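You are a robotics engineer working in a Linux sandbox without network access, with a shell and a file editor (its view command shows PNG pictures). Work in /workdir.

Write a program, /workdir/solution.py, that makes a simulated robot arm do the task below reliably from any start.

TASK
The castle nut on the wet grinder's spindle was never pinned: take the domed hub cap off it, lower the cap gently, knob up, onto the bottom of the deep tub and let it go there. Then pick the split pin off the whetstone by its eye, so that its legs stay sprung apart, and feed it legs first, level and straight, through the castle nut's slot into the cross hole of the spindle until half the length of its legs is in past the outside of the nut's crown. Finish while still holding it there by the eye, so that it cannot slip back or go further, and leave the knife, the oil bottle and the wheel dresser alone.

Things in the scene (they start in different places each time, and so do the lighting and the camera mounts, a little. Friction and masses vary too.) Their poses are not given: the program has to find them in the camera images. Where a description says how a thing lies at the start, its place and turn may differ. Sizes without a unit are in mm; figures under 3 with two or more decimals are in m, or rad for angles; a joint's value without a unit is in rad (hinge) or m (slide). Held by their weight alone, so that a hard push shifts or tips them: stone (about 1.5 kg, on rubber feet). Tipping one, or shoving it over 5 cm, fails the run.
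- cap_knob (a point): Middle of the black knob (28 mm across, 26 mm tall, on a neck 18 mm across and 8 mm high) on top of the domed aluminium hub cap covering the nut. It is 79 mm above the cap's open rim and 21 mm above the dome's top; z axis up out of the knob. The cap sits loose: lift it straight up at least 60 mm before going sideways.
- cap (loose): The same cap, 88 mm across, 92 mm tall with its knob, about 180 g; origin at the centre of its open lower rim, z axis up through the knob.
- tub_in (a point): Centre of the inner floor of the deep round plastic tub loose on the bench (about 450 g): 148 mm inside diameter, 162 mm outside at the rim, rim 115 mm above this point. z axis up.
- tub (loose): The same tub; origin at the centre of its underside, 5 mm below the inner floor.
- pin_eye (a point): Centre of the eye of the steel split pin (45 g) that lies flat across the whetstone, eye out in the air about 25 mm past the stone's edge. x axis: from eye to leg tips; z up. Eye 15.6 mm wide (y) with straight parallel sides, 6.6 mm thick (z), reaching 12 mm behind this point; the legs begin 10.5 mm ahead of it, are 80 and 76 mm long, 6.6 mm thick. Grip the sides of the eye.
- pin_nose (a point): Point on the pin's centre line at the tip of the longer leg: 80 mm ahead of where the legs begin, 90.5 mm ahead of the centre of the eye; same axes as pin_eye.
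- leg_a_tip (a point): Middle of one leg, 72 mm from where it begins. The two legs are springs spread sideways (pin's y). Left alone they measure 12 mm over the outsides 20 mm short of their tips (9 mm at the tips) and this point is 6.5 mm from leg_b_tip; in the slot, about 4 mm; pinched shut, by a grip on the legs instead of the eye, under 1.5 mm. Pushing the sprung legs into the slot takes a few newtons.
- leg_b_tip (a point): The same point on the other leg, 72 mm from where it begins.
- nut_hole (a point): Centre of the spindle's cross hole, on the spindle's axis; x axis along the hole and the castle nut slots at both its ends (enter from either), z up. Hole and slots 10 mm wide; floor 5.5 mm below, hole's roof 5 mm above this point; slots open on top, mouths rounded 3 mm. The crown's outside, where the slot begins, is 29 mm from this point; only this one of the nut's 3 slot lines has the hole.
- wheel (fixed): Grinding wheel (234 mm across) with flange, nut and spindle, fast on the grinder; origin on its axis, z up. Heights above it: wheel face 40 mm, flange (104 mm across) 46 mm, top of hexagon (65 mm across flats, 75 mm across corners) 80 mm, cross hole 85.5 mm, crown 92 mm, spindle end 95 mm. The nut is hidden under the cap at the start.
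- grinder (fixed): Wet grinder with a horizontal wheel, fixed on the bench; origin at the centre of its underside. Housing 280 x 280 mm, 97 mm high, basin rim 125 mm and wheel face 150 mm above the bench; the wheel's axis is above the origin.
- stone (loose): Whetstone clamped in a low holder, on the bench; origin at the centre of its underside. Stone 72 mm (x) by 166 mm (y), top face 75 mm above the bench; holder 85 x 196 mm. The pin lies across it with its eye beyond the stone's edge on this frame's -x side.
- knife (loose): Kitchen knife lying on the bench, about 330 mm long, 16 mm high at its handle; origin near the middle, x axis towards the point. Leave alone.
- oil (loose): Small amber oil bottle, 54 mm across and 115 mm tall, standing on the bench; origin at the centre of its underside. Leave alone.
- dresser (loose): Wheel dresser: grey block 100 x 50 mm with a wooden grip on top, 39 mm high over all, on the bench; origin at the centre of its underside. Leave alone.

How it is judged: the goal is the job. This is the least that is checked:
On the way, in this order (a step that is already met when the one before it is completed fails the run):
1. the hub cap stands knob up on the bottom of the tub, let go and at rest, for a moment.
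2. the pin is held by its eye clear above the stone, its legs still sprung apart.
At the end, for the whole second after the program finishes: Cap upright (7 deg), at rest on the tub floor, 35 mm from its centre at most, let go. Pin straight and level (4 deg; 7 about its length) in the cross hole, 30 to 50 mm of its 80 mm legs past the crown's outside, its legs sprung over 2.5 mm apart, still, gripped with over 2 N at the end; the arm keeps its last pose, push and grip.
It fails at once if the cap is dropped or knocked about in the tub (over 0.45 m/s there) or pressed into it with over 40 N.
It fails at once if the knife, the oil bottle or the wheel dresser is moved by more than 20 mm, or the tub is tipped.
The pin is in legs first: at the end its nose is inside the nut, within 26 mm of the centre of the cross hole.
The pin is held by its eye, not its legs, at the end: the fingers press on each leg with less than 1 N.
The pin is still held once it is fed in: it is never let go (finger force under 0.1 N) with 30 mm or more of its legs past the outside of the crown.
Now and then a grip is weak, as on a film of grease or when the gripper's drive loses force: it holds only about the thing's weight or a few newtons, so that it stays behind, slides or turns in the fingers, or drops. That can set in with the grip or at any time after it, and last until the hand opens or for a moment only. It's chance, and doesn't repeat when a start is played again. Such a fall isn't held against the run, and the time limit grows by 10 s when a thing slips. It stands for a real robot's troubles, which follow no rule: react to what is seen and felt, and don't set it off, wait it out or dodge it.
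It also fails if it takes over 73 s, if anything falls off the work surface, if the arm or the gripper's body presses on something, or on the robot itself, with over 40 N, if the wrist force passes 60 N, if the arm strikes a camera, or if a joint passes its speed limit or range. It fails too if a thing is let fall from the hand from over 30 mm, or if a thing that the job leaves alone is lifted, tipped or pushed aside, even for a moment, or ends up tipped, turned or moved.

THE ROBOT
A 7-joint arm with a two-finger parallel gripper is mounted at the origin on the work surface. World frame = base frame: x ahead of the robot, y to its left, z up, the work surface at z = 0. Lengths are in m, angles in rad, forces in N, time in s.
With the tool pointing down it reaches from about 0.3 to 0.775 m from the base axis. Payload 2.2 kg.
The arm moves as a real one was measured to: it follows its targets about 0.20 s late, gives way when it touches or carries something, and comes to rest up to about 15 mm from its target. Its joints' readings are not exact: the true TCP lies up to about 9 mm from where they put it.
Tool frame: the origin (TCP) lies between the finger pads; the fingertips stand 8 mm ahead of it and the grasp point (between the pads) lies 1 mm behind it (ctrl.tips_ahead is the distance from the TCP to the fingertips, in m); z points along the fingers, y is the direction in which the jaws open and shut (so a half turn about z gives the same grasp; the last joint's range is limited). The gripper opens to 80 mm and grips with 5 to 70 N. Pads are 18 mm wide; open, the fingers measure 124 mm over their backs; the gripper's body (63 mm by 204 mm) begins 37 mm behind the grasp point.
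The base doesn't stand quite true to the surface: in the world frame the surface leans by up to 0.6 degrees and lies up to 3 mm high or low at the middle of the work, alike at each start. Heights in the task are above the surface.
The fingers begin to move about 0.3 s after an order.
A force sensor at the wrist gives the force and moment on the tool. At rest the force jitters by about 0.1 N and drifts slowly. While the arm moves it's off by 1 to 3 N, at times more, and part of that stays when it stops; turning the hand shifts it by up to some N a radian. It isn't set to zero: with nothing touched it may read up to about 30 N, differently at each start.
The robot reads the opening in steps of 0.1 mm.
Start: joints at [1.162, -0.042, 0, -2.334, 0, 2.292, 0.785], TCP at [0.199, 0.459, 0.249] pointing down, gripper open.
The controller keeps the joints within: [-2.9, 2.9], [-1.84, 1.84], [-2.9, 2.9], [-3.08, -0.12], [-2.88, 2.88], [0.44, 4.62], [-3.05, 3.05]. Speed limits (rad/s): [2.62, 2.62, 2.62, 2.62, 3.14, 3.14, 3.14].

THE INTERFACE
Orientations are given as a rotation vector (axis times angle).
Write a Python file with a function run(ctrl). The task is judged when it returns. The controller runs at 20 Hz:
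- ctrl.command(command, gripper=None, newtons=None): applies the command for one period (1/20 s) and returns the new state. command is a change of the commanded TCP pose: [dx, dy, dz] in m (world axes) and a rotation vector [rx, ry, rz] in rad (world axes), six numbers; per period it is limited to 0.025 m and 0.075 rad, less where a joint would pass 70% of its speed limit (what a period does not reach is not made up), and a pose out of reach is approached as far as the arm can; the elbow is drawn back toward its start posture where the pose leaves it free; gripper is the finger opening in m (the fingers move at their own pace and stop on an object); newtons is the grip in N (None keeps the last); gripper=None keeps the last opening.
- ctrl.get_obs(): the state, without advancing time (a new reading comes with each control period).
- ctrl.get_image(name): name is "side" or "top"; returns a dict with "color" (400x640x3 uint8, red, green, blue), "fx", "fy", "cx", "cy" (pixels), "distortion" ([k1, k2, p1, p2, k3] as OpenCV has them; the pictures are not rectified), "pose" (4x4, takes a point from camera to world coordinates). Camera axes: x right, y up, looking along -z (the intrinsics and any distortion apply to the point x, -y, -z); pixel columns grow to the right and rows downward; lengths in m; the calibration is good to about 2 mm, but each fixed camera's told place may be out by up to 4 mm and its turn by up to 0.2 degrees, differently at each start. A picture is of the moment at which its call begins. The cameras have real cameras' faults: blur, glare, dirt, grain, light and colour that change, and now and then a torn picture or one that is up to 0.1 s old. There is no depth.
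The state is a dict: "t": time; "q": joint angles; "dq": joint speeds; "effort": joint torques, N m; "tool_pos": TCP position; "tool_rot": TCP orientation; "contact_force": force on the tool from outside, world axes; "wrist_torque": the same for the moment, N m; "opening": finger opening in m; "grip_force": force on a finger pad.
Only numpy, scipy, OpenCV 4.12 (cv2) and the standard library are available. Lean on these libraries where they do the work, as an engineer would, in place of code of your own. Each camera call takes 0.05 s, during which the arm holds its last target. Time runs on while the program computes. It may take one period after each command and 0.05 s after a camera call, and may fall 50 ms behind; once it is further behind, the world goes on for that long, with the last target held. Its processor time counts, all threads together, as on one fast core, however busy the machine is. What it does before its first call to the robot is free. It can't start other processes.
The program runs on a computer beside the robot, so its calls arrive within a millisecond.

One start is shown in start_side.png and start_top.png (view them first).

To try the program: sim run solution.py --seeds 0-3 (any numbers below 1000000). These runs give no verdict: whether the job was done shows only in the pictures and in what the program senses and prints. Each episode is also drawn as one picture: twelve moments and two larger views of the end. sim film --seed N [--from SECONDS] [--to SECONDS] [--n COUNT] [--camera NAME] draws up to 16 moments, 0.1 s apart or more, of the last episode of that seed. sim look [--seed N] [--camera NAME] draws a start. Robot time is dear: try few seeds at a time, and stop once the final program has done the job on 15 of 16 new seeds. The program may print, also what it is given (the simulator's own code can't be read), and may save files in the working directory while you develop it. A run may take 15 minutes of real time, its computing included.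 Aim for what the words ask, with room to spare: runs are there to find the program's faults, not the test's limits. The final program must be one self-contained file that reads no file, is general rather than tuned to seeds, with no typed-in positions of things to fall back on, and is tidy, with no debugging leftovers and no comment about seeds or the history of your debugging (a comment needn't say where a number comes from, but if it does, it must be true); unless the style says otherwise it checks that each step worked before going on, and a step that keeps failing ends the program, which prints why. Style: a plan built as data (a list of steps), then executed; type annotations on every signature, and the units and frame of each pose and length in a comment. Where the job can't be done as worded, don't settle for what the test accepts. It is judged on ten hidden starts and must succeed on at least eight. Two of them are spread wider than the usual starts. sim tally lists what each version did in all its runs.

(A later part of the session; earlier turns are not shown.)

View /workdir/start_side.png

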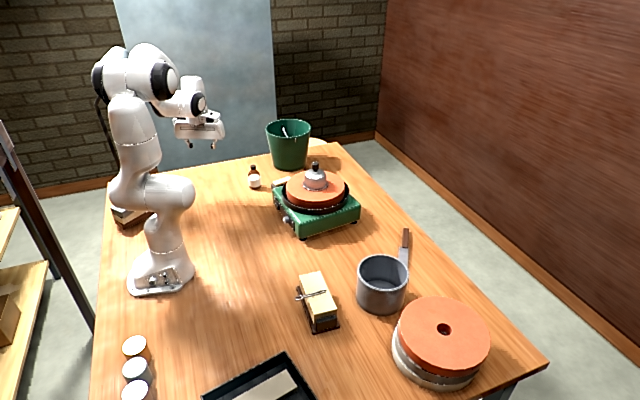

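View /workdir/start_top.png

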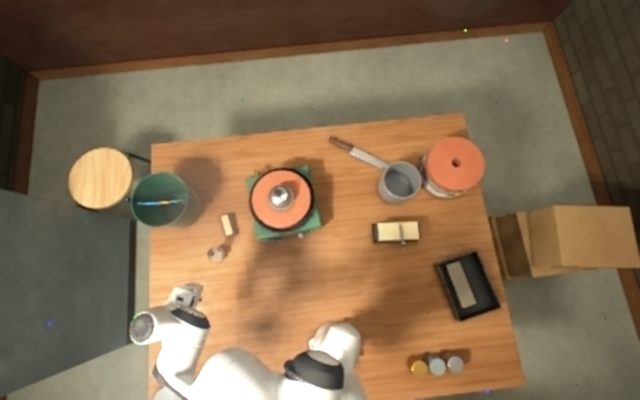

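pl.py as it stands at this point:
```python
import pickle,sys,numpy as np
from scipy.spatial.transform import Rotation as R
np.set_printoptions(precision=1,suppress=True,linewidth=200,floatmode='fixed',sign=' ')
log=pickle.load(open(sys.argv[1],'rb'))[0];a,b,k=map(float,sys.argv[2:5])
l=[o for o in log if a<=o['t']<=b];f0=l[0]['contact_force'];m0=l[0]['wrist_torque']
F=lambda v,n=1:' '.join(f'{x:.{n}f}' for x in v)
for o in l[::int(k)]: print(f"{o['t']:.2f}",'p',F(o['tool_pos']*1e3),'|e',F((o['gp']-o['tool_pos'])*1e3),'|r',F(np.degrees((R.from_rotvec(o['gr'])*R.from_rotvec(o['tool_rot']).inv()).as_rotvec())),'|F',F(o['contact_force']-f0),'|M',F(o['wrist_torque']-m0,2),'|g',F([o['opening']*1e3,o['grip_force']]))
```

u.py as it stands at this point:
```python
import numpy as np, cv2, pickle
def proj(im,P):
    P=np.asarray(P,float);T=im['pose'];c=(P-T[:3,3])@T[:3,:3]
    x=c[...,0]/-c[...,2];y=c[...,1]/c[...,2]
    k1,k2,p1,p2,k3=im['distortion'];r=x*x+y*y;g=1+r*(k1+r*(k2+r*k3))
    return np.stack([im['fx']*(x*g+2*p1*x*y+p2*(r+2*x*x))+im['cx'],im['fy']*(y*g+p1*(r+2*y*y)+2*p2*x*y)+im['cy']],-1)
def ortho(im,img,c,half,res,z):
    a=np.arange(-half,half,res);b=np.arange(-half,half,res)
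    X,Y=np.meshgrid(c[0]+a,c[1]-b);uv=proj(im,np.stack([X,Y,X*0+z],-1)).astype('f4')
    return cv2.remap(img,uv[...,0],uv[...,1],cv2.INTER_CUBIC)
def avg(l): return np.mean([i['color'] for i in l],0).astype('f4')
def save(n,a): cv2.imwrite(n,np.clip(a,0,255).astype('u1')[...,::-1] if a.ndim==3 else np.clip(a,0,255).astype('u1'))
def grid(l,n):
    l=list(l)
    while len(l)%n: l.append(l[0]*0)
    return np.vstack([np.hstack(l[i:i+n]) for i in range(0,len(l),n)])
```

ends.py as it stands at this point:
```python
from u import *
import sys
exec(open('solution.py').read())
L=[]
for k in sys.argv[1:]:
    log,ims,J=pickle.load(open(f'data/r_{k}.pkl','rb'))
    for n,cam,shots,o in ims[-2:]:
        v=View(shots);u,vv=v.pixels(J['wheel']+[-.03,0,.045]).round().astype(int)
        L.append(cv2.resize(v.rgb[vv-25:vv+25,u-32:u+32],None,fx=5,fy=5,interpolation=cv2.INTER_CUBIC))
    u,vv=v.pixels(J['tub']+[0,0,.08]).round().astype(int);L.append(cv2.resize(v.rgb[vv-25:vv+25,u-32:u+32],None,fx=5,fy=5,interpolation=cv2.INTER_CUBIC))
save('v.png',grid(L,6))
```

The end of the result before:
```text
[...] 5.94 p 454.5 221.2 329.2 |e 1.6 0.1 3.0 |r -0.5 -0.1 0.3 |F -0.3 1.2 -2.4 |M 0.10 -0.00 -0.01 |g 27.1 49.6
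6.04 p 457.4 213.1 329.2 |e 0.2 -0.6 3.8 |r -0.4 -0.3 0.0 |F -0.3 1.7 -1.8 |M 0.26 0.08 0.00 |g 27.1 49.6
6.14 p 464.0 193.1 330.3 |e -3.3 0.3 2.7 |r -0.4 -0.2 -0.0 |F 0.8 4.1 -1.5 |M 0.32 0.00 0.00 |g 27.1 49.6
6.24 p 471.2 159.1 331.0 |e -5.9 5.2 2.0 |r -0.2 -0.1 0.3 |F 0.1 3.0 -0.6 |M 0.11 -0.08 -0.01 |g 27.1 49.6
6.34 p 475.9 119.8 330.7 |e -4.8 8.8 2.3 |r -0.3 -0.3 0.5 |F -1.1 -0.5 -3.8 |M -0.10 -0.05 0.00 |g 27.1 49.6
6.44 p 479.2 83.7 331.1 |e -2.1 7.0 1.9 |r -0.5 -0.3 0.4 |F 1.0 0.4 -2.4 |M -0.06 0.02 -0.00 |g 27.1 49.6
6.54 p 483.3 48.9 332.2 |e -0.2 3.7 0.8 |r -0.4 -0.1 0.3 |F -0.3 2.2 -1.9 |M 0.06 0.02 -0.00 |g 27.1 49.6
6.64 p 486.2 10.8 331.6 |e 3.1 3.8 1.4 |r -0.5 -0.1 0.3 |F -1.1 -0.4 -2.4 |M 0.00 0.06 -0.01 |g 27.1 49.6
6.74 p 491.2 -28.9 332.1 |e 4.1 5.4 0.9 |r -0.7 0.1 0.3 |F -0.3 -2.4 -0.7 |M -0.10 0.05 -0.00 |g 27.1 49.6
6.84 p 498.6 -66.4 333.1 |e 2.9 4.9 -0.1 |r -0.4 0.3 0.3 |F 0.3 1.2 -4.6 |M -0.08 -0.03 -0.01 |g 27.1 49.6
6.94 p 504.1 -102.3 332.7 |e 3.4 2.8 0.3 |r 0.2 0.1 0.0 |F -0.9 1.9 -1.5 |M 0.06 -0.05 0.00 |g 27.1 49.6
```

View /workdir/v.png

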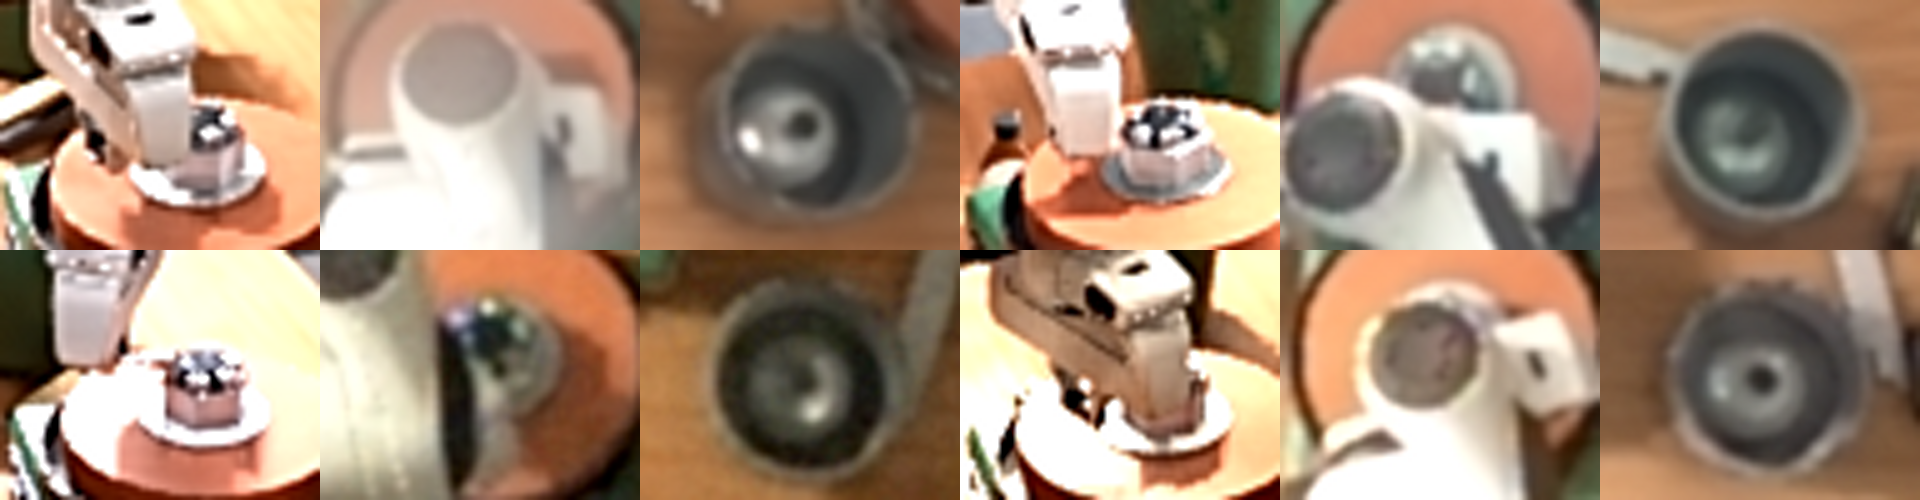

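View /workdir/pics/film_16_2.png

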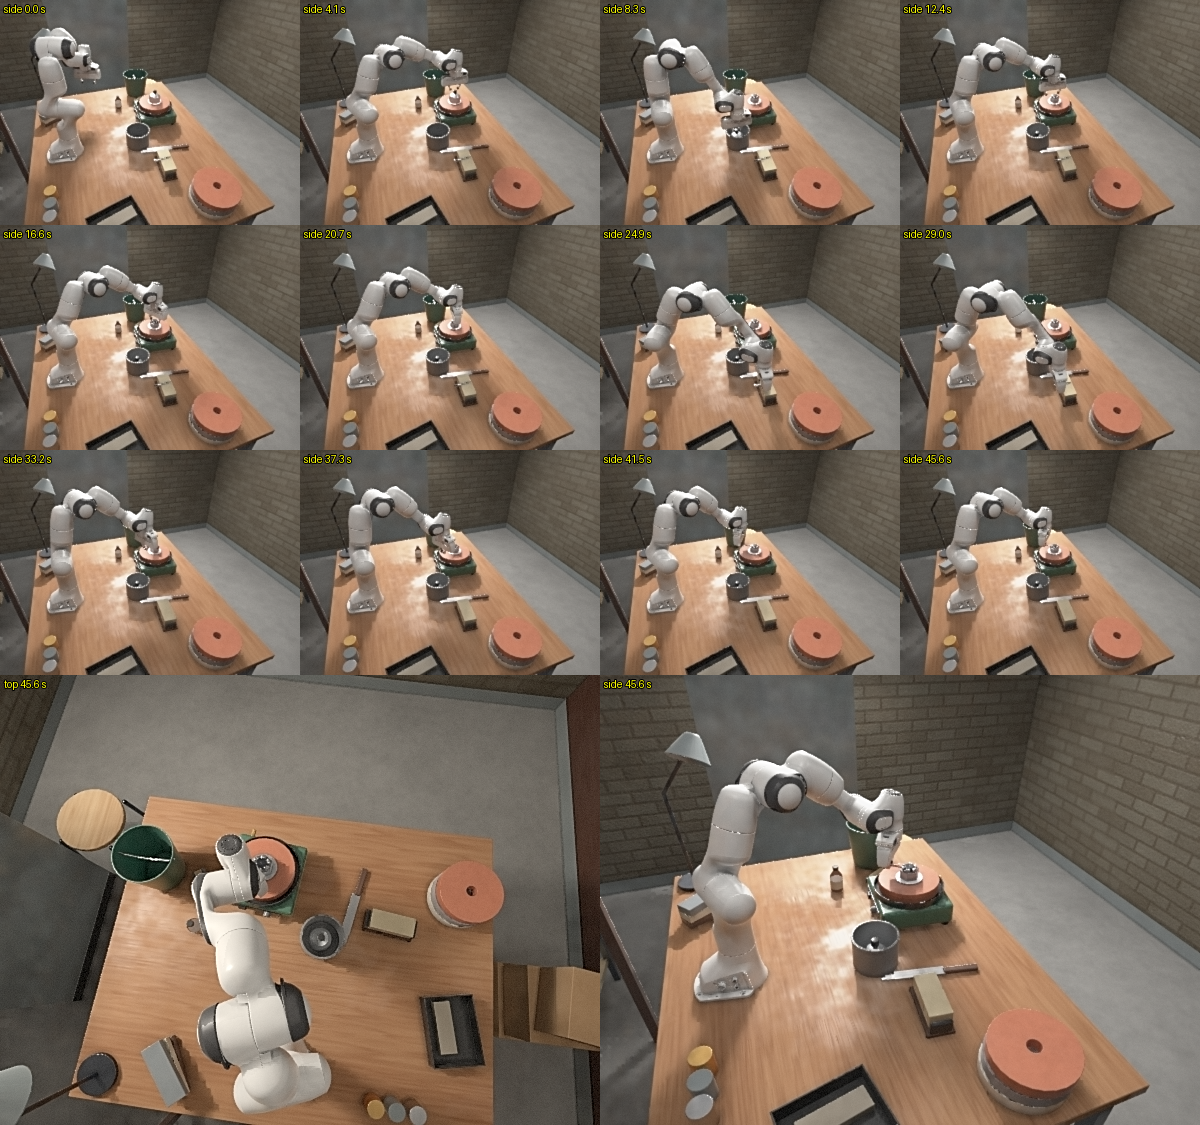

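```bash
cd /workdir; sim run dev.py --seeds 4-11 | grep -v -e look_at_nut -e drawn -e printed | sed 's/(forces.*limit)//'
cat > prof.py <<'E'
import pickle,sys,glob,numpy as np
exec(open('solution.py').read())
for f in (['data/r_%s.pkl'%k for k in sys.argv[1:]] or sorted(glob.glob('data/r_*'))):
    log,ims,J=pickle.load(open(f,'rb'));l=[o for o in log if o['step']=='feed_pin'][-48:]
    if not l: continue
    A=turn(J['lines'][0]);n=np.array([(o['tool_pos']+Rotation.from_rotvec(o['tool_rot']).apply(J['nose'])-J['hole'])@A*1e3 for o in l]);m=np.array([o['wrist_torque']@A/.195 for o in l]);m-=np.median(m[:4],0);F=np.array([o['contact_force'][2] for o in l]);F-=F[:5].mean()
    print(f)
    for nm,v in(('x',n[:,0]),('y',n[:,1]),('z',n[:,2]),('R',m[:,1]),('S',m[:,0]),('Fz',F)):print('%2s'%nm,' '.join('%5.1f'%x for x in v[6::2]))
E
python3 prof.py
```

```text
seed 4: ran (41.51 s, 0.26 s of it while the program computed)
  peaks : {'wrist_N': 10.76, 'joint_speed': 0.38}
    0.0 survey  key 3012825 wheel [627.7 224.4] tub [ 612.7 -362.9] stone [ 498.3 -182.2] -27 pin -34
    5.5 grip_knob  [90.0° 27.27 50N]
    10.5 put_cap_in_tub  off [2.6 0.  2.5] z 102.2
    18.5 centre_on_crown  [93.2° 57.91 40N] [33.6° 57.91 40N] off [10.7  0.4  2.5] z 205.3 slot 33.4
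    22.2 gauge_flats  [11.3° 68.04 14N] [-4.8° 66.82 14N] slot 31.7
    28.3 straddle_eye  grasp-eye [10.6  3.1  3.8]
    30.0 grip_eye  [-33.5° 15.53 8N] [-33.6° 14.71 70N]
    33.5 carry_pin 
    36.3 feel_nose_height  nose [90.5  0.  -1.1] pitch 0.0
    39.2 feed_pin  <-28° [10.6  0.5 -0.2] t=39.2>
    39.9 hold_pin 
seed 5: ran (43.49 s, 0.24 s of it while the program computed)
  peaks : {'wrist_N': 12.27, 'joint_speed': 0.49}
    0.0 survey  key 2877942 wheel [493.  225.1] tub [446.1 -72.2] stone [ 410.9 -279.2] 2 pin -7
    5.1 grip_knob  [89.9° 27.13 50N]
    9.6 put_cap_in_tub  off [2.  0.  1.3] z 94.6
    16.7 centre_on_crown  [87.3° 57.91 40N] [27.6° 57.78 40N] off [6.6 1.5 1.3] z 204.2 slot 27.6
    20.5 gauge_flats  [5.5° 67.77 14N] [-10.5° 67.09 14N] slot 26.6
    26.7 straddle_eye  grasp-eye [5.2 1.1 5. ]
    28.5 grip_eye  [-7.1° 15.53 8N] [-7.1° 14.71 70N]
    32.1 carry_pin 
    34.7 feel_nose_height  nose [90.5  0.   0.9] pitch 0.0
    41.2 feed_pin  <27° [-17.5   0.1  -3.9] t=36.3> <-33° [11.   1.1 -0.4] t=41.2>
    41.9 hold_pin 
seed 6: ran (32.01 s, 0.26 s of it while the program computed)
  peaks : {'wrist_N': 13.53, 'joint_speed': 0.48}
    0.0 survey  key 2805368 wheel [514.7 241.2] tub [ 536.  -165.2] stone [ 435.8 -381. ] 1 pin -1
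    5.3 grip_knob  [90.0° 27.27 50N]
    9.9 put_cap_in_tub  off [2.2 0.  1.5] z 96.4
    17.4 centre_on_crown  [46.3° 57.65 40N] [-13.6° 57.78 40N] off [7.9 1.4 1.5] z 204.4 slot -13.5
    21.1 gauge_flats  [-35.5° 67.77 14N] [-51.6° 67.23 14N] slot -14.2
    27.5 straddle_eye  grasp-eye [2.8 0.7 6.6]
    30.4 grip_eye  [-0.8° 16.06 8N] [-4.5° 15.53 8N] [-4.3° 15.39 13N]
    grip_eye the grip on the eye is weak
seed 7: ran (40.37 s, 0.27 s of it while the program computed)
  peaks : {'wrist_N': 11.61, 'joint_speed': 0.45}
    0.0 survey  key 2703913 wheel [481.2 127.2] tub [ 403.7 -118.1] stone [ 515.6 -326.6] 16 pin 7
    5.3 grip_knob  [90.0° 27.13 50N]
    9.6 put_cap_in_tub  off [2.5 0.  1.6] z 95.1
    16.6 centre_on_crown  [75.2° 57.78 40N] [15.6° 57.78 40N] off [8.5 0.5 1.6] z 204.5 slot 15.5
    20.4 gauge_flats  [-6.6° 67.77 14N] [-22.6° 67.09 14N] slot 14.6
    26.2 straddle_eye  grasp-eye [ 2.5 -0.3  6.7]
    29.2 grip_eye  [7.1° 15.66 8N] [5.7° 15.53 8N] [5.4° 14.71 70N]
    32.9 carry_pin 
    35.4 feel_nose_height  nose [90.5  0.   1.4] pitch 0.0
    38.1 feed_pin  <15° [10.  -0.1 -0.3] t=38.1>
    38.8 hold_pin 
seed 8: ran (42.18 s, 0.23 s of it while the program computed)
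  peaks : {'wrist_N': 10.26, 'joint_speed': 0.49}
    0.0 survey  key 2839692 wheel [532.1 101.3] tub [ 422.8 -399. ] stone [ 551.6 -200. ] -4 pin -10
    5.4 grip_knob  [89.9° 27.13 50N]
    10.1 put_cap_in_tub  off [2.4 0.  2.2] z 97.9
    17.8 centre_on_crown  [57.3° 57.65 40N] [-2.6° 57.78 40N] off [8.  0.7 2.2] z 205.2 slot -2.5
    21.5 gauge_flats  [-24.6° 67.77 14N] [-40.5° 67.09 14N] slot -3.4
    27.3 straddle_eye  grasp-eye [7.2 1.  4.9]
    31.4 grip_eye  [-9.9° 15.66 8N] [-11.4° 15.79 8N] [-8.8° 15.53 8N] [-8.8° 14.58 70N]
    34.2 carry_pin 
    37.0 feel_nose_height  nose [90.5  0.  -0.5] pitch 0.0
    39.9 feed_pin  <-3° [10.8 -0.1 -0.4] t=39.9>
    40.6 hold_pin 
seed 9: ran (1.9 s)
  peaks : {'wrist_N': 0.04, 'joint_speed': 0.0}
    0.0 survey 
    survey the grinding wheel is not to be seen
seed 10: ran (42.19 s, 0.24 s of it while the program computed)
  peaks : {'wrist_N': 10.64, 'joint_speed': 0.38}
    0.0 survey  key 2801670 wheel [616.9 224.6] tub [ 525.7 -227.2] stone [ 468.9 -431.3] -19 pin -13
    5.4 grip_knob  [90.2° 27.40 50N]
    10.0 put_cap_in_tub  off [2.6 0.  2.4] z 99.1
    17.6 centre_on_crown  [74.8° 57.78 40N] [15.1° 57.78 40N] off [11.8 -1.9  2.4] z 205.0 slot 14.9
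    21.4 gauge_flats  [-7.2° 67.36 15N] [-23.2° 67.50 14N] slot 15.0
    27.9 straddle_eye  grasp-eye [9.7 0.4 6.7]
    30.9 grip_eye  [-12.9° 16.20 8N] [-17.6° 15.53 8N] [-17.6° 14.71 70N]
    34.4 carry_pin 
    37.1 feel_nose_height  nose [90.5  0.   0. ] pitch 0.0
    39.9 feed_pin  <15° [10.7 -0.1 -0.2] t=39.9>
    40.6 hold_pin 
seed 11: ran (48.81 s, 0.26 s of it while the program computed)
  peaks : {'wrist_N': 13.6, 'joint_speed': 0.5}
    0.0 survey  key 2963952 wheel [626.5  93.8] tub [ 534.6 -152.5] stone [ 446.  -393.3] 1 pin -6
    5.6 grip_knob  [90.4° 27.54 50N]
    9.9 put_cap_in_tub  off [3.3 0.  3.1] z 98.1
    16.9 centre_on_crown  [90.4° 57.91 40N] [30.7° 57.91 40N] off [12.4 -3.4  3.1] z 206.1 slot 30.6
    20.6 gauge_flats  [8.6° 68.45 14N] [-7.5° 66.56 15N] slot 28.2
    27.0 straddle_eye  grasp-eye [11.6 -1.   7. ]
    28.8 grip_eye  [-6.2° 15.53 8N] [-6.1° 14.71 70N]
    32.1 carry_pin 
    34.7 feel_nose_height  nose [90.5  0.   0.5] pitch 0.0
    47.2 feed_pin  <28° [-18.4  -1.6  -3.4] t=36.4> <-32° [-15.9  -0.4  -2.4] t=40.5> <88° [-20.8  -1.8  -0.7] t=45.3>
    feed_pin the pin was stopped on all three slot lines
8 run
data/r_2703913.pkl
 x -36.6 -34.5 -32.2 -29.7 -27.6 -25.5 -23.0 -20.6 -18.3 -16.2 -13.9 -11.6  -9.1  -6.6  -4.1  -2.0   0.1   2.3   4.7   6.8   8.9
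 y   0.7   0.1  -0.2  -0.4  -0.7  -0.9  -0.5   0.1  -0.1  -0.5  -0.2  -0.1  -0.3  -0.4  -0.1  -0.1  -0.4  -0.2   0.2  -0.1  -0.3
 z   1.4   1.1   0.9   0.9   0.1  -0.7  -1.4  -1.5  -1.5  -1.5  -1.5  -1.4  -1.0  -0.6  -0.2  -0.3  -0.3  -0.3  -0.2  -0.2  -0.3
 R  -0.2  -0.1  -0.2  -0.2  -0.1  -0.1  -0.2  -0.2  -0.1  -0.1  -0.1  -0.1   0.1  -0.0   0.1   0.1   0.1   0.1   0.1   0.1   0.1
 S   0.2   0.2   0.2   0.2   0.1   0.1   0.1   0.1   0.1   0.1  -0.1  -0.2  -0.1  -0.2  -0.1  -0.2  -0.1   0.0  -0.2  -0.0   0.1
Fz  -0.3   0.6   0.8   0.8   0.3   0.4  -0.1   0.2   0.1   0.2   0.7   0.3   0.7   0.4   0.6  -0.1   0.3   0.2   0.6   1.0   0.9
data/r_2801670.pkl
 x -35.2 -32.9 -30.5 -28.3 -26.2 -23.9 -21.7 -19.4 -16.9 -14.9 -12.8 -10.3  -8.1  -6.1  -3.8  -1.7   0.3   2.8   4.8   7.0   9.5
 y  -1.0  -1.1  -1.0  -0.7  -0.4  -0.1   0.0   0.1  -0.1  -0.4  -0.4  -0.4  -0.4  -0.6  -0.5  -0.4  -0.2   0.2   0.4   0.2  -0.1
 z   1.8   1.3   1.2   0.7   0.1  -0.7  -1.4  -1.3  -1.0  -1.2  -1.4  -1.1  -0.7  -0.5  -0.3  -0.4  -0.5  -0.3  -0.4  -0.4  -0.2
 R   0.0   0.1  -0.0  -0.0   0.1  -0.0   0.0   0.0  -0.0   0.0   0.1   0.0   0.0   0.2   0.1   0.3   0.2   0.3   0.1   0.1   0.1
 S   0.0  -0.0  -0.0  -0.0  -0.0  -0.0  -0.0   0.0   0.0   0.1   0.2   0.2   0.3   0.3   0.4   0.4   0.1   0.0  -0.0   0.2   0.4
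Fz   0.2   0.0  -0.1   0.8   0.4   0.3   0.5   0.4   0.8  -0.2   0.4   0.5   0.4   0.3  -0.0  -0.1   0.5   0.8  -0.1  -0.5  -0.2
data/r_2811040.pkl
 x -32.9 -31.1 -28.3 -26.0 -24.9 -23.7 -21.0 -17.7 -15.9 -15.2 -12.9 -12.7 -12.6  -9.4  -2.0   2.1   1.9   2.6   5.5   8.6  10.0
 y   1.0   0.7  -0.3   0.2   1.1   0.8   0.1   0.4   0.7  -0.1   0.1   0.3   0.5   0.6  -0.6  -1.1  -0.0   0.1   0.1  -0.3  -0.3
 z   1.3  -0.6  -1.1  -0.3  -0.1  -1.7  -2.9  -2.0  -1.3  -1.8  -1.6  -1.9  -2.0  -0.8   0.6  -0.1  -1.1  -0.8   0.4   0.4  -0.8
 R  -0.0   0.1  -0.1  -0.1  -0.0   0.1  -0.0  -0.2  -0.1   0.1   5.5   4.3   6.2   0.8   0.6   0.6  -0.1   1.0   0.2  -0.0  -0.0
 S   0.2   0.2  -0.1  -0.0   0.3   0.1  -0.0   0.1   0.1   0.0  -0.2  -0.3  -0.5  -0.3   0.7   1.5   0.4   0.4   0.3   0.7   0.6
Fz   1.2  -0.0  -0.7   0.2   0.4   0.5  -0.7   0.2   0.4   0.2   0.8   1.2   1.0   0.2  -0.5   0.1   0.3   0.1   0.7   1.3   0.1
data/r_2831812.pkl
 x -34.7 -32.1 -29.8 -27.8 -25.8 -23.5 -21.1 -18.8 -16.7 -14.6 -12.3 -10.1  -7.9  -5.8  -3.7  -1.5   0.6   2.8   5.0   7.3   9.5
 y   0.1   0.1  -1.0  -1.4  -0.5   0.4   0.1  -0.9  -1.1  -0.2   0.2  -0.6  -0.9  -0.2  -0.1  -0.7  -0.4   0.0  -0.2  -0.4  -0.2
 z   1.3   1.3   1.4   0.8  -0.1  -0.9  -1.2  -1.2  -1.3  -1.3  -1.3  -1.1  -0.8  -0.5  -0.4  -0.3  -0.4  -0.4  -0.4  -0.4  -0.4
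 R   0.1   0.0   0.1   0.1   0.0  -0.0   0.0  -0.0   0.1   0.1   0.1   0.1   0.1   0.2   0.1   0.4   0.2   0.3   0.2   0.2   0.2
 S   0.2   0.1  -0.0  -0.0   0.1   0.1   0.1  -0.1   0.0   0.0  -0.0   0.1   0.2  -0.2  -0.2   0.2  -0.1  -0.3   0.0   0.1  -0.1
Fz  -0.6  -0.7  -0.5   0.0   0.1  -0.2  -0.6  -0.8  -1.0  -0.6  -0.6  -0.5  -0.5  -0.5  -0.3  -0.2  -0.4  -0.7  -0.4  -0.6  -1.1
data/r_2839692.pkl
 x -34.5 -32.4 -30.0 -27.9 -25.9 -23.6 -21.4 -19.2 -17.0 -14.5 -11.9  -9.7  -7.5  -5.3  -3.2  -1.2   0.9   3.2   5.2   7.6   9.8
 y  -2.8  -0.6   0.6  -0.5  -1.9  -1.8  -1.0  -0.7  -1.0  -0.9  -0.3  -0.5  -0.8  -0.5  -0.3  -0.4  -0.4  -0.3  -0.2  -0.1  -0.1
 z   0.9   1.0   1.6   0.8  -0.4  -1.2  -1.4  -1.4  -1.5  -1.4  -1.1  -1.1  -0.9  -0.5  -0.3  -0.3  -0.4  -0.4  -0.5  -0.3  -0.3
 R   0.1   0.0  -0.0   0.1   0.1  -0.0   0.0   0.0   0.1   0.1   0.0   0.1   0.2   0.2   0.2   0.4   0.3   0.8   0.3   0.2   0.3
 S  -0.1   0.1   0.1  -0.0  -0.1  -0.1  -0.0   0.1   0.1   0.1   0.2   0.2   0.4   0.3   0.3   0.4   0.3   0.4   0.4   0.3   0.3
Fz  -0.3  -0.6   0.7   0.7  -0.5  -0.2   0.2  -0.5   0.6  -0.3   0.4   0.3   0.4   0.0  -0.1   0.3  -0.3  -0.1  -0.1   0.4   0.5
data/r_2850371.pkl
 x -34.5 -33.4 -31.9 -29.0 -26.3 -24.4 -22.8 -20.5 -17.5 -15.3 -13.8 -11.4  -8.2  -5.9  -4.4  -2.4   0.3   2.5   4.4   6.6   9.0
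 y  -3.5  -2.0  -1.1  -2.1  -3.0  -2.3  -1.0  -1.0  -1.6  -1.1  -0.3  -0.3  -0.4  -0.1   0.2   0.1  -0.1   0.1   0.3   0.1   0.1
 z   1.1   0.7   0.5   0.6   0.0  -0.8  -1.7  -1.8  -1.4  -1.4  -1.7  -1.5  -0.7  -0.3  -0.6  -0.6  -0.2  -0.1  -0.2  -0.4  -0.3
 R  -0.3  -0.2  -0.1  -0.2  -0.3  -0.1  -0.1  -0.0  -0.1  -0.1  -0.0   0.0  -0.0   0.1   0.2   0.1   0.6   0.0   0.1   0.1  -0.0
 S  -0.4  -0.0  -0.0  -0.1  -0.3   0.0   0.2   0.3   0.3   0.3   0.2   0.2   0.3   0.2   0.2   0.1   0.4   0.2   0.1   0.2   0.3
Fz   0.5  -0.4   0.1   0.4   0.0  -0.1   0.3  -0.2  -0.1   0.0  -0.0  -0.0  -0.1  -0.1   0.2   0.2   0.3  -0.1   0.0  -0.6  -0.2
data/r_2877942.pkl
 x -31.5 -30.9 -28.8 -25.4 -23.4 -22.9 -21.2 -17.9 -15.2 -14.0 -12.5  -9.5  -6.7  -5.1  -3.8  -1.1   1.6   3.5   5.2   7.5  10.0
 y  -1.4  -0.8  -0.8  -1.4  -1.5  -0.8  -0.5  -0.8  -0.6   0.1   0.3   0.3   0.7   1.1   1.1   0.9   1.1   1.2   1.2   1.1   1.1
 z   1.2   0.3  -0.3  -0.6  -1.0  -1.5  -2.1  -2.1  -1.9  -1.7  -1.8  -1.5  -1.0  -0.8  -0.9  -0.7  -0.4  -0.4  -0.7  -0.6  -0.5
 R  -0.2   0.1   0.2   0.0   0.1   0.2   0.4   0.2  -0.0   0.2   0.2   0.2   0.3   0.5   0.3   0.6   0.2   0.3   0.4   0.3   0.2
 S   0.0   0.1   0.1   0.3   0.6   0.5   0.6   0.7   0.6   0.5   0.5   0.5   0.4   0.2   0.1   0.3   0.3   0.2   0.1   0.1   0.2
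Fz   1.0   0.8   0.3   0.8   0.6   0.5   0.2   0.3   1.2   0.6   0.2   0.4   0.2   0.4   0.7   0.3   0.3   0.9   1.2   0.4   1.1
data/r_2963952.pkl
 x  -9.3  -8.8  -8.3  -9.3 -11.6 -15.6 -19.6 -21.2 -20.5 -19.5 -20.5 -22.9 -25.0 -27.6 -30.6 -33.9 -37.1 -38.2 -38.9 -41.5 -43.5
 y -18.9 -18.9 -19.1 -20.2 -22.6 -29.5 -36.7 -38.7 -37.2 -37.1 -37.2 -36.4 -33.3 -28.0 -22.7 -18.5 -13.2  -7.2  -1.7   1.1   0.6
 z  -0.5  -0.7  -0.4  -0.6  -0.8  -0.7  -0.5  -0.2   0.4   0.8  -0.3  -1.9  -2.2  -1.3  -0.4  -0.4  -1.2  -0.6   0.9   1.0   0.9
 R   1.6   2.6   1.5  -1.0  -1.3  -0.8  -0.5  -0.5  -0.8  -1.2  -1.0  -0.8  -0.8  -0.7  -0.7  -0.6  -0.4  -0.5  -0.8  -0.6  -0.5
 S  -3.1  -4.7  -3.0   2.6   2.8   2.6   2.2   2.3   2.7   2.4   2.4   2.3   2.3   2.7   2.8   2.7   2.8   3.1   3.4   3.5   3.2
Fz   0.4   0.1   0.3   0.3   0.6   0.3  -0.1  -0.2   0.2   0.5   0.0   1.1   0.1  -0.3   0.1   1.2  -1.5  -2.0   0.5  -0.3  -0.4
data/r_3012825.pkl
 x -33.1 -31.6 -28.7 -26.1 -24.7 -23.2 -20.9 -18.3 -16.5 -14.8 -12.7 -10.2  -8.0  -6.1  -4.2  -1.8   0.6   2.6   4.8   7.3   9.6
 y  -1.5  -0.9  -1.3  -1.6  -1.1  -0.5  -0.4  -0.4  -0.1   0.2   0.2   0.2   0.2   0.3   0.5   0.3   0.2   0.6   0.5   0.4   0.5
 z   1.4   1.1   1.3   0.8  -0.1  -0.9  -1.3  -1.1  -1.0  -1.1  -1.2  -0.8  -0.5  -0.4  -0.2  -0.2  -0.2  -0.2  -0.3  -0.2  -0.2
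 R   0.0   0.2   0.0  -0.0   0.2   0.3   0.2   0.1   0.2   0.2   0.1   0.2   0.2   0.2   0.4   0.3   0.5   0.3   0.3   0.3   0.2
 S  -0.0   0.1  -0.0  -0.1   0.0   0.2   0.3   0.2   0.3   0.3   0.3   0.4   0.4   0.4   0.4   0.4   0.6   0.4   0.5   0.5   0.5
Fz  -0.3   0.1   0.2   0.5   0.2   0.2   0.2   0.5   0.1   0.4   0.4   0.4   0.2   0.2   0.2  -0.1  -0.1  -0.2  -0.2   0.6   0.4
data/r_3101959.pkl
 x -34.7 -32.4 -30.1 -28.0 -26.1 -24.2 -22.0 -19.5 -17.1 -14.9 -12.4  -9.9  -7.7  -5.5  -3.6  -1.3   1.1   3.2   5.4   7.6   9.8
 y   2.2   1.4  -0.3  -0.5   0.4   0.1  -0.9  -0.9  -0.0   0.0  -0.9  -1.1  -0.6  -0.7  -1.2  -1.2  -0.7  -0.8  -1.2  -1.1  -0.8
 z   1.6   1.4   1.4   0.7  -0.3  -1.1  -1.4  -1.3  -1.4  -1.5  -1.2  -0.9  -0.8  -0.5  -0.4  -0.3  -0.2  -0.3  -0.3  -0.3  -0.3
 R  -0.1  -0.0  -0.1   0.0   0.1   0.1   0.1   0.1   0.1   0.2   0.1   0.3   0.2   0.2   0.2   0.3   0.1   0.1   0.2   0.2   0.1
 S   0.2   0.1  -0.1  -0.2  -0.4  -0.3  -0.3  -0.4  -0.6  -0.6  -0.6  -0.7  -0.8  -0.8  -0.6  -0.6  -0.7  -0.6  -0.3  -0.4  -0.6
Fz   0.1  -0.3  -0.0   0.8   0.3   0.4   0.2   0.0   0.3  -0.2   0.4  -0.6   0.0  -0.5  -0.2   0.3   0.3  -0.5  -0.1  -0.1   0.3
```

```bash
cd /workdir; cat > prof2.py <<'E'
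import pickle,sys,numpy as np
exec(open('solution.py').read())
log,ims,J=pickle.load(open('data/r_%s.pkl'%sys.argv[1],'rb'));l=[o for o in log if float(sys.argv[2])<=o['t']<=float(sys.argv[3])]
h=Rotation.from_rotvec(l[-1]['gr']).apply([1,0,0]);A=turn(np.arctan2(h[1],h[0]))
n=np.array([(o['tool_pos']+Rotation.from_rotvec(o['tool_rot']).apply(J['nose'])-J['hole'])@A*1e3 for o in l]);m=np.array([o['wrist_torque']@A for o in l]);m-=np.median(m[:4],0);F=np.array([o['contact_force']@A for o in l]);F-=F[:5].mean(0)
for nm,v in(('x',n[:,0]),('y',n[:,1]),('z',n[:,2]),('R',m[:,1]/.195),('S',m[:,0]/.195),('Mz',m[:,2]/.09),('Fx',F[:,0]),('Fy',F[:,1]),('Fz',F[:,2]),('w',[o['opening']*1e3 for o in l]),('g',[o['grip_force'] for o in l])):print('%2s'%nm,' '.join('%5.1f'%x for x in v))
E
python3 prof2.py 2963952 35.5 36.5;python3 prof2.py 2963952 39.5 40.6; python3 prof2.py 2963952 44.3 45.4; python3 prof2.py 2811040 41.8 42.7;python3 prof2.py 2811040 37.5 38.4; python3 prof2.py 2877942 35.5 36.4; python3 pl.py data/r_2805368.pkl 29.4 31 1
python3 - <<'E'
from u import *
import glob
exec(open('solution.py').read())
log,ims,J=pickle.load(open([f for f in glob.glob('data/r_*') if len(pickle.load(open(f,'rb'))[0])==0][0],'rb'))
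L=[]
for k in 2963952,2801670,3012825,2811040:
    _,i2,J=pickle.load(open(f'data/r_{k}.pkl','rb'));o=View(i2[0][2]).colours(plane(J['wheel'],0.,span(.16,.001),span(.16,.001)))[:320,:320].copy();cv2.circle(o,(160,160),117,(0,0,255));cv2.circle(o,(160,160),52,(0,0,255));L.append(o)
save('v.png',np.vstack([np.hstack([View(i[2]).rgb for i in ims[:2]]),np.hstack(L)]))
E
```

View /workdir/v.png

```text
 x -32.5 -31.4 -30.1 -28.9 -27.8 -26.9 -25.8 -24.7 -23.6 -22.4 -21.2 -20.1 -19.6 -19.3 -18.9 -18.7 -18.7 -18.6 -18.4 -18.3
 y   0.9   0.7   0.7   0.9   1.0   1.0   0.7   0.4   0.1  -0.0   0.0   0.2   0.2  -0.5  -1.2  -1.9  -2.1  -1.9  -1.6  -1.6
 z   1.3   1.2   1.2   1.0   0.6   0.3   0.0  -0.2  -0.6  -0.9  -1.2  -1.3  -1.8  -1.9  -2.0  -2.1  -2.5  -3.0  -3.4  -3.6
 R  -0.1  -0.1   0.1   0.1   0.3   0.2   0.1   0.1   0.0  -0.0   0.1   1.8   2.0   2.2   3.1   4.3   5.3   6.4   7.9   9.1
 S   0.0   0.0  -0.0  -0.4  -0.6  -0.6  -0.6  -0.6  -0.6  -0.7  -0.7  -0.9  -1.3  -1.1  -0.9  -0.9  -0.8  -0.8  -0.8  -0.8
Mz  -0.0   0.0   0.1  -0.4  -0.5  -0.7  -0.7  -0.6  -0.5  -0.7  -0.7  -0.5  -1.4  -1.0  -0.5  -0.4  -0.3  -0.3  -0.1  -0.1
Fx  -0.0   0.3  -0.0  -0.0  -0.2  -0.4  -0.3  -0.1  -0.1  -0.3  -0.3  -1.5  -2.4  -2.8  -3.2  -4.2  -5.2  -6.3  -7.8  -8.8
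Fy  -0.2   0.5   0.3  -0.3  -0.3  -0.7  -0.8  -1.0  -0.7  -1.2  -1.4  -1.0  -1.6  -1.5  -1.3  -1.1  -0.8  -0.9  -0.8  -0.9
Fz   0.1  -0.2  -0.3   0.1   0.3   0.8   1.0   0.8   0.9   0.3  -0.1   0.4   0.6   0.3   0.6   0.4   0.7   0.7   1.0   1.4
 w  14.7  14.7  14.7  14.7  14.7  14.7  14.7  14.7  14.7  14.7  14.7  14.7  14.7  14.7  14.7  14.7  14.7  14.7  14.7  14.7
 g  69.9  69.9  69.9  69.9  69.9  69.8  69.8  69.9  69.9  69.9  69.9  69.9  69.8  69.9  69.9  69.9  69.9  69.9  69.9  69.9
 x -29.5 -28.5 -27.4 -26.3 -25.2 -24.2 -23.2 -22.2 -21.1 -19.9 -18.7 -17.6 -16.5 -16.3 -16.3 -16.3 -16.1 -16.1 -16.0 -15.9 -15.7 -15.6
 y  -1.5  -1.8  -1.7  -1.3  -0.9  -0.8  -1.0  -1.3  -1.3  -1.1  -0.8  -0.6  -0.6  -0.6  -0.6  -0.4  -0.2  -0.1  -0.2  -0.4  -0.4  -0.2
 z  -0.2  -0.4  -0.5  -0.5  -0.6  -0.9  -1.4  -2.0  -2.3  -2.2  -1.9  -1.6  -1.5  -2.0  -2.5  -2.8  -2.9  -2.9  -2.6  -2.4  -2.2  -2.2
 R   0.0  -0.0  -0.0   0.0   0.0   0.0   0.0   0.1  -0.0   0.0   0.1   0.1   2.7   2.6   3.4   4.5   6.2   6.4   6.8   8.1   9.8   8.1
 S   0.0  -0.0  -0.0   0.0   0.0  -0.0  -0.1  -0.1  -0.1  -0.2  -0.2  -0.3  -0.5  -0.4  -0.7  -0.8  -0.8  -1.0  -0.8  -0.9  -1.2  -1.1
Mz   0.0  -0.0  -0.1   0.1  -0.1  -0.1  -0.1  -0.2  -0.1  -0.2  -0.2  -0.2  -0.4  -0.4  -0.4  -0.5  -0.5  -0.5  -0.6  -0.6  -0.7  -0.6
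Fx   0.3   0.6  -0.5   0.0  -0.4  -0.4  -0.2  -0.3  -0.3  -0.1  -0.1  -0.3  -1.9  -2.3  -3.2  -4.1  -5.9  -5.9  -6.6  -7.5  -8.7  -7.2
Fy   0.4  -0.0  -0.2  -0.2   0.0  -0.1   0.6  -0.0  -0.8  -0.1  -0.1  -0.3  -0.2  -0.6  -0.6  -0.4  -0.7  -0.9  -0.5  -0.5  -0.6  -0.9
Fz  -0.4  -0.3  -0.1   0.5   0.2  -0.5  -0.6  -0.9  -0.3   0.2   0.1  -0.2   0.1  -0.3   0.4   0.3   0.7   0.5   0.1  -0.3   0.4   0.1
 w  14.7  14.7  14.7  14.7  14.7  14.7  14.7  14.7  14.7  14.7  14.7  14.7  14.7  14.7  14.7  14.7  14.7  14.7  14.7  14.7  14.7  14.7
 g  69.9  69.9  69.9  69.9  69.9  69.9  69.9  69.9  69.9  69.9  69.9  69.9  69.9  69.9  69.9  69.9  69.9  69.9  69.9  69.9  69.9  69.9
 x -33.5 -32.3 -31.2 -30.2 -29.3 -28.4 -27.4 -26.3 -25.1 -23.9 -22.7 -21.6 -21.6 -21.5 -21.4 -21.3 -21.2 -21.0 -20.9 -20.8 -20.6 -20.8
 y  -0.9  -0.8  -0.7  -0.7  -0.8  -0.9  -0.9  -0.9  -0.8  -0.7  -0.6  -0.6  -0.8  -1.0  -1.2  -1.3  -1.3  -1.3  -1.5  -1.8  -2.1  -2.3
 z   1.8   1.8   1.8   1.8   1.8   1.7   1.5   1.2   1.0   0.6   0.2  -0.2  -0.4  -0.3  -0.1  -0.1  -0.3  -0.5  -0.7  -0.7  -0.6  -0.4
 R  -0.0  -0.0   0.0   0.1   0.2   0.2   0.2   0.2   0.1   0.2   0.2   3.0   1.7   2.0   3.1   4.3   4.9   6.0   7.0   7.9   8.8   5.9
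 S   0.0  -0.0   0.0  -0.1  -0.3  -0.3  -0.5  -0.4  -0.5  -0.6  -0.5  -0.7  -0.7  -0.6  -0.7  -0.7  -0.7  -0.8  -0.8  -0.8  -1.0  -0.9
Mz   0.0  -0.0   0.1  -0.1  -0.3  -0.3  -0.5  -0.4  -0.5  -0.5  -0.5  -0.4  -0.5  -0.4  -0.4  -0.4  -0.3  -0.2  -0.1  -0.1   0.0   0.1
Fx  -0.3   0.1   0.4  -0.0  -0.2   0.1   0.1   0.2   0.2   0.6   0.5  -2.7  -1.7  -1.9  -3.1  -3.7  -4.5  -5.8  -6.6  -7.6  -8.4  -5.3
Fy  -0.0   0.1   0.3  -0.4   0.0  -0.2  -0.2  -0.8  -0.6  -1.4  -1.1  -0.8  -1.0  -0.8  -0.6  -0.9  -0.8  -1.0  -0.6  -0.7  -0.9  -0.8
Fz   0.8  -0.3  -0.1  -0.1  -0.3   0.3   0.4  -0.1  -0.3  -0.7  -0.4  -0.5  -0.5  -0.3  -0.4  -0.4  -0.1  -0.1  -0.1  -0.4   0.0  -0.1
 w  14.7  14.7  14.7  14.7  14.7  14.7  14.7  14.7  14.7  14.7  14.7  14.7  14.7  14.7  14.7  14.7  14.7  14.7  14.7  14.7  14.7  14.7
 g  69.9  69.9  69.9  69.9  69.9  69.9  69.9  69.9  69.9  69.9  69.9  69.9  69.9  69.9  69.9  69.9  69.9  69.9  69.9  69.9  69.9  69.9
 x -21.0 -19.3 -17.7 -16.6 -15.9 -15.6 -15.2 -14.2 -12.9 -12.7 -12.7 -12.7 -12.6 -12.0  -9.4  -5.7  -2.0   0.8
 y   0.1   0.1   0.4   0.7   0.7   0.4  -0.1  -0.2   0.1   0.3   0.3   0.4   0.5   0.6   0.6   0.1  -0.6  -1.1
 z  -2.9  -2.6  -2.0  -1.5  -1.3  -1.5  -1.8  -1.8  -1.6  -1.7  -1.9  -2.0  -2.0  -1.7  -0.8   0.1   0.6   0.5
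 R   0.1   0.0  -0.0  -0.0   0.1   0.2   0.3   0.4   5.7   4.1   4.4   4.5   6.4   2.1   1.0   0.6   0.7  -0.1
 S  -0.1  -0.0   0.0   0.1   0.0   0.1  -0.0  -0.0  -0.3  -0.1  -0.4  -0.4  -0.6  -0.8  -0.4  -0.0   0.7   0.9
Mz   0.1   0.1  -0.1  -0.1  -0.1   0.0  -0.0   0.1  -0.3  -0.3  -0.2  -0.2  -0.2  -0.6  -0.2  -0.2   0.5   0.7
Fx  -0.0  -0.1   0.1  -0.0   0.1  -0.8  -0.4  -0.1  -4.1  -3.4  -3.7  -3.8  -5.6  -2.3  -0.5  -0.1   0.3   1.4
Fy  -0.6  -0.3   0.5   0.3   0.0   0.1  -0.0   0.4  -0.2  -0.3  -0.6  -0.5  -0.4  -1.2   0.0   0.2  -0.1  -0.3
Fz  -0.7  -0.3   0.2   0.5   0.4   0.3   0.2   0.1   0.8   0.8   1.2   1.0   1.0  -0.6   0.2   0.1  -0.5   0.3
 w  14.7  14.7  14.7  14.7  14.7  14.7  14.7  14.7  14.7  14.7  14.7  14.7  14.7  14.7  14.7  14.7  14.7  14.7
 g  70.0  70.0  70.0  70.0  70.0  70.0  70.0  70.0  70.0  70.0  70.0  70.0  70.0  70.0  70.0  70.0  70.0  70.0
 x -25.9 -24.7 -23.6 -22.6 -21.6 -20.5 -19.2 -17.9 -16.8 -16.0 -15.6 -15.5 -15.4 -15.3 -15.1 -15.0 -15.0 -14.9
 y   1.1   1.1   1.0   0.8   0.6   0.4   0.3   0.4   0.6   0.6   0.5   0.1  -0.4  -0.8  -0.9  -0.7  -0.4  -0.3
 z  -0.0  -0.4  -0.8  -1.2  -1.5  -1.5  -1.3  -1.2  -1.1  -1.3  -1.7  -2.3  -2.7  -2.8  -3.0  -3.1  -3.4  -3.6
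 R  -0.0   0.0   0.1  -0.0   0.1   0.0   0.0   0.0   0.5   0.8   2.2   3.1   4.3   5.4   6.6   7.6   8.7   8.0
 S   0.0   0.0  -0.0  -0.0  -0.0  -0.0  -0.0  -0.1  -0.2  -0.4  -0.4  -0.4  -0.4  -0.3  -0.3  -0.4  -0.5  -0.4
Mz   0.1  -0.1   0.0  -0.0   0.1   0.2  -0.0  -0.1  -0.2  -0.3  -0.3  -0.2  -0.0   0.2   0.2   0.1   0.1   0.2
Fx  -0.1   0.4   0.1  -0.2  -0.3   0.6   0.7  -0.3  -0.7  -0.7  -2.2  -2.7  -4.0  -5.0  -6.4  -7.7  -8.3  -7.6
Fy   0.3  -0.4  -0.3   0.2   0.2  -0.3  -0.2  -0.2  -0.4   0.0  -0.5  -0.4  -0.6  -0.3  -0.3  -0.4  -0.1  -0.1
Fz   0.2   0.4   0.4  -0.1  -0.8  -0.4  -0.1   0.6   0.4   0.7   0.4   0.4   0.3   0.1   0.5   0.3   0.7   0.6
 w  14.7  14.7  14.7  14.7  14.7  14.7  14.7  14.7  14.7  14.7  14.7  14.7  14.7  14.7  14.7  14.7  14.7  14.7
 g  70.0  70.0  70.0  70.0  70.0  70.0  70.0  70.0  70.0  70.0  70.0  70.0  70.0  70.0  70.0  70.0  70.0  70.0
 x -31.5 -30.2 -29.1 -28.0 -27.1 -26.2 -25.3 -24.3 -23.2 -22.0 -20.7 -19.4 -18.3 -18.0 -18.0 -17.7 -17.5 -17.6
 y   0.7   0.1  -0.4  -0.6  -0.5  -0.1   0.3   0.5   0.4   0.2  -0.2  -0.3  -0.3  -0.1   0.1   0.2   0.1  -0.1
 z   1.3   1.3   1.2   0.8   0.3  -0.3  -0.8  -1.3  -1.5  -1.6  -1.4  -1.3  -1.3  -2.1  -2.9  -3.4  -3.9  -4.4
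 R   0.0   0.0  -0.0  -0.0  -0.1   0.0   0.0   0.0  -0.0  -0.0  -0.0  -0.1   1.9   3.1   3.4   6.4   8.0   7.4
 S   0.2  -0.0  -0.1   0.0   0.0   0.1   0.1   0.2   0.2   0.1   0.3   0.3   0.2   0.1   0.1   0.1   0.2   0.1
Mz  -0.1   0.0   0.1  -0.0  -0.1   0.1   0.1  -0.1  -0.0   0.0   0.1   0.1   0.1   0.1  -0.1   0.0   0.2   0.3
Fx   0.4  -0.3  -0.0  -0.1   0.0   0.1   0.2   0.3   0.1  -0.1   0.7   0.6  -0.9  -2.7  -3.0  -5.4  -7.1  -6.9
Fy  -0.0  -0.0  -0.2   0.1   0.1   0.1  -0.3   0.6   0.1   0.0   0.7   0.2   0.4  -0.1   0.2   0.3   0.3  -0.2
Fz  -0.1   0.1  -0.0   0.2  -0.1  -0.3   0.0  -0.1   0.0  -0.4  -0.4  -0.1   0.1   0.5   0.6   0.6   1.3   1.3
 w  14.7  14.7  14.7  14.7  14.7  14.7  14.7  14.7  14.7  14.7  14.7  14.7  14.7  14.7  14.7  14.7  14.7  14.7
 g  69.9  69.9  69.9  69.9  69.9  69.9  69.9  69.9  69.9  69.9  69.9  69.9  69.9  69.9  69.9  69.9  69.9  69.9
29.41 p 378.7 -413.9 85.0 |e -0.6 -0.3 -0.1 |r 0.0 0.1 -0.2 |F 0.0 0.0 0.0 |M 0.00 0.00 0.00 |g 25.0 0.0
29.46 p 379.2 -413.5 85.0 |e -1.0 -0.7 -0.1 |r 0.0 0.1 -0.8 |F 1.0 0.1 0.1 |M 0.04 -0.07 0.06 |g 25.0 0.0
29.51 p 379.3 -413.4 85.0 |e -1.2 -0.9 -0.1 |r -0.0 0.1 -0.8 |F 0.6 0.2 0.0 |M 0.06 -0.07 0.03 |g 25.0 0.0
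29.56 p 379.1 -413.6 85.0 |e -1.0 -0.7 -0.1 |r -0.0 0.1 -0.5 |F 0.8 0.0 -0.1 |M 0.02 -0.06 0.06 |g 25.0 0.0
29.61 p 378.8 -413.9 85.0 |e -0.7 -0.4 -0.1 |r -0.0 0.1 0.0 |F 1.1 -0.3 -0.5 |M 0.03 -0.03 0.01 |g 25.0 0.0
29.66 p 378.6 -414.0 85.0 |e -0.5 -0.2 -0.1 |r -0.0 0.1 0.3 |F 0.7 -0.2 -0.5 |M 0.02 -0.04 0.01 |g 25.0 0.0
29.71 p 378.6 -414.1 85.0 |e -0.5 -0.2 -0.1 |r -0.0 0.1 0.3 |F 0.6 -0.4 -0.3 |M 0.01 -0.03 0.04 |g 22.8 0.0
29.76 p 378.7 -414.0 85.0 |e -0.6 -0.3 -0.1 |r -0.0 0.1 0.2 |F 0.9 -0.6 -0.5 |M 0.01 -0.04 0.03 |g 18.8 0.0
29.81 p 378.9 -413.8 85.0 |e -0.7 -0.4 -0.1 |r 0.0 0.0 0.1 |F 0.5 -0.4 -0.2 |M 0.03 -0.00 0.03 |g 15.5 8.0
29.86 p 378.9 -413.8 85.0 |e -0.7 -0.4 -0.1 |r 0.0 -0.0 0.0 |F 0.6 -0.3 -0.1 |M 0.01 -0.09 0.03 |g 15.5 8.0
29.91 p 378.8 -413.9 85.0 |e -0.6 -0.3 -0.1 |r 0.1 -0.0 -0.1 |F 0.6 0.2 -0.1 |M 0.01 -0.08 0.02 |g 15.5 8.0
29.96 p 378.7 -414.0 85.0 |e -0.5 -0.2 -0.1 |r 0.1 -0.0 -0.1 |F 0.7 0.1 -0.1 |M 0.03 -0.09 0.02 |g 14.7 70.0
30.01 p 378.5 -414.2 85.0 |e -0.3 -0.1 -0.1 |r 0.1 -0.0 -0.0 |F 0.9 -0.1 -0.0 |M 0.00 -0.09 0.02 |g 15.1 29.5
30.06 p 378.3 -414.3 85.0 |e -0.2 0.1 -0.1 |r 0.0 0.0 -0.0 |F 0.7 0.0 -0.2 |M 0.04 -0.09 0.03 |g 15.4 14.1
30.11 p 378.2 -414.4 84.9 |e -0.0 0.2 -0.0 |r -0.0 0.0 0.0 |F 0.6 0.2 -0.2 |M 0.06 -0.09 0.03 |g 15.4 12.9
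30.16 p 378.1 -414.5 84.9 |e 0.1 0.3 -0.0 |r -0.1 0.1 0.1 |F 0.7 0.1 0.1 |M 0.06 -0.09 0.03 |g 15.4 12.8
30.21 p 378.0 -414.6 84.9 |e 0.1 0.3 0.0 |r -0.1 0.1 0.1 |F 0.6 0.2 -0.0 |M 0.07 -0.11 0.02 |g 15.4 12.7
30.26 p 378.0 -414.6 84.9 |e 0.1 0.3 0.0 |r -0.1 0.1 0.1 |F 0.7 0.1 0.2 |M 0.06 -0.11 0.03 |g 15.4 12.7
30.31 p 378.0 -414.6 84.9 |e 0.2 0.3 0.0 |r -0.1 0.1 0.1 |F 0.8 -0.3 0.1 |M 0.06 -0.14 0.02 |g 15.4 12.7
30.36 p 378.0 -414.6 84.9 |e 0.2 0.4 0.0 |r -0.0 0.1 -0.1 |F 0.7 -0.3 0.2 |M 0.04 -0.14 0.04 |g 15.4 12.7
30.41 p 377.9 -414.7 84.9 |e 0.3 0.5 0.0 |r 0.0 -0.0 -0.3 |F 0.7 -0.3 0.2 |M 0.01 -0.14 0.04 |g 15.4 12.7
```

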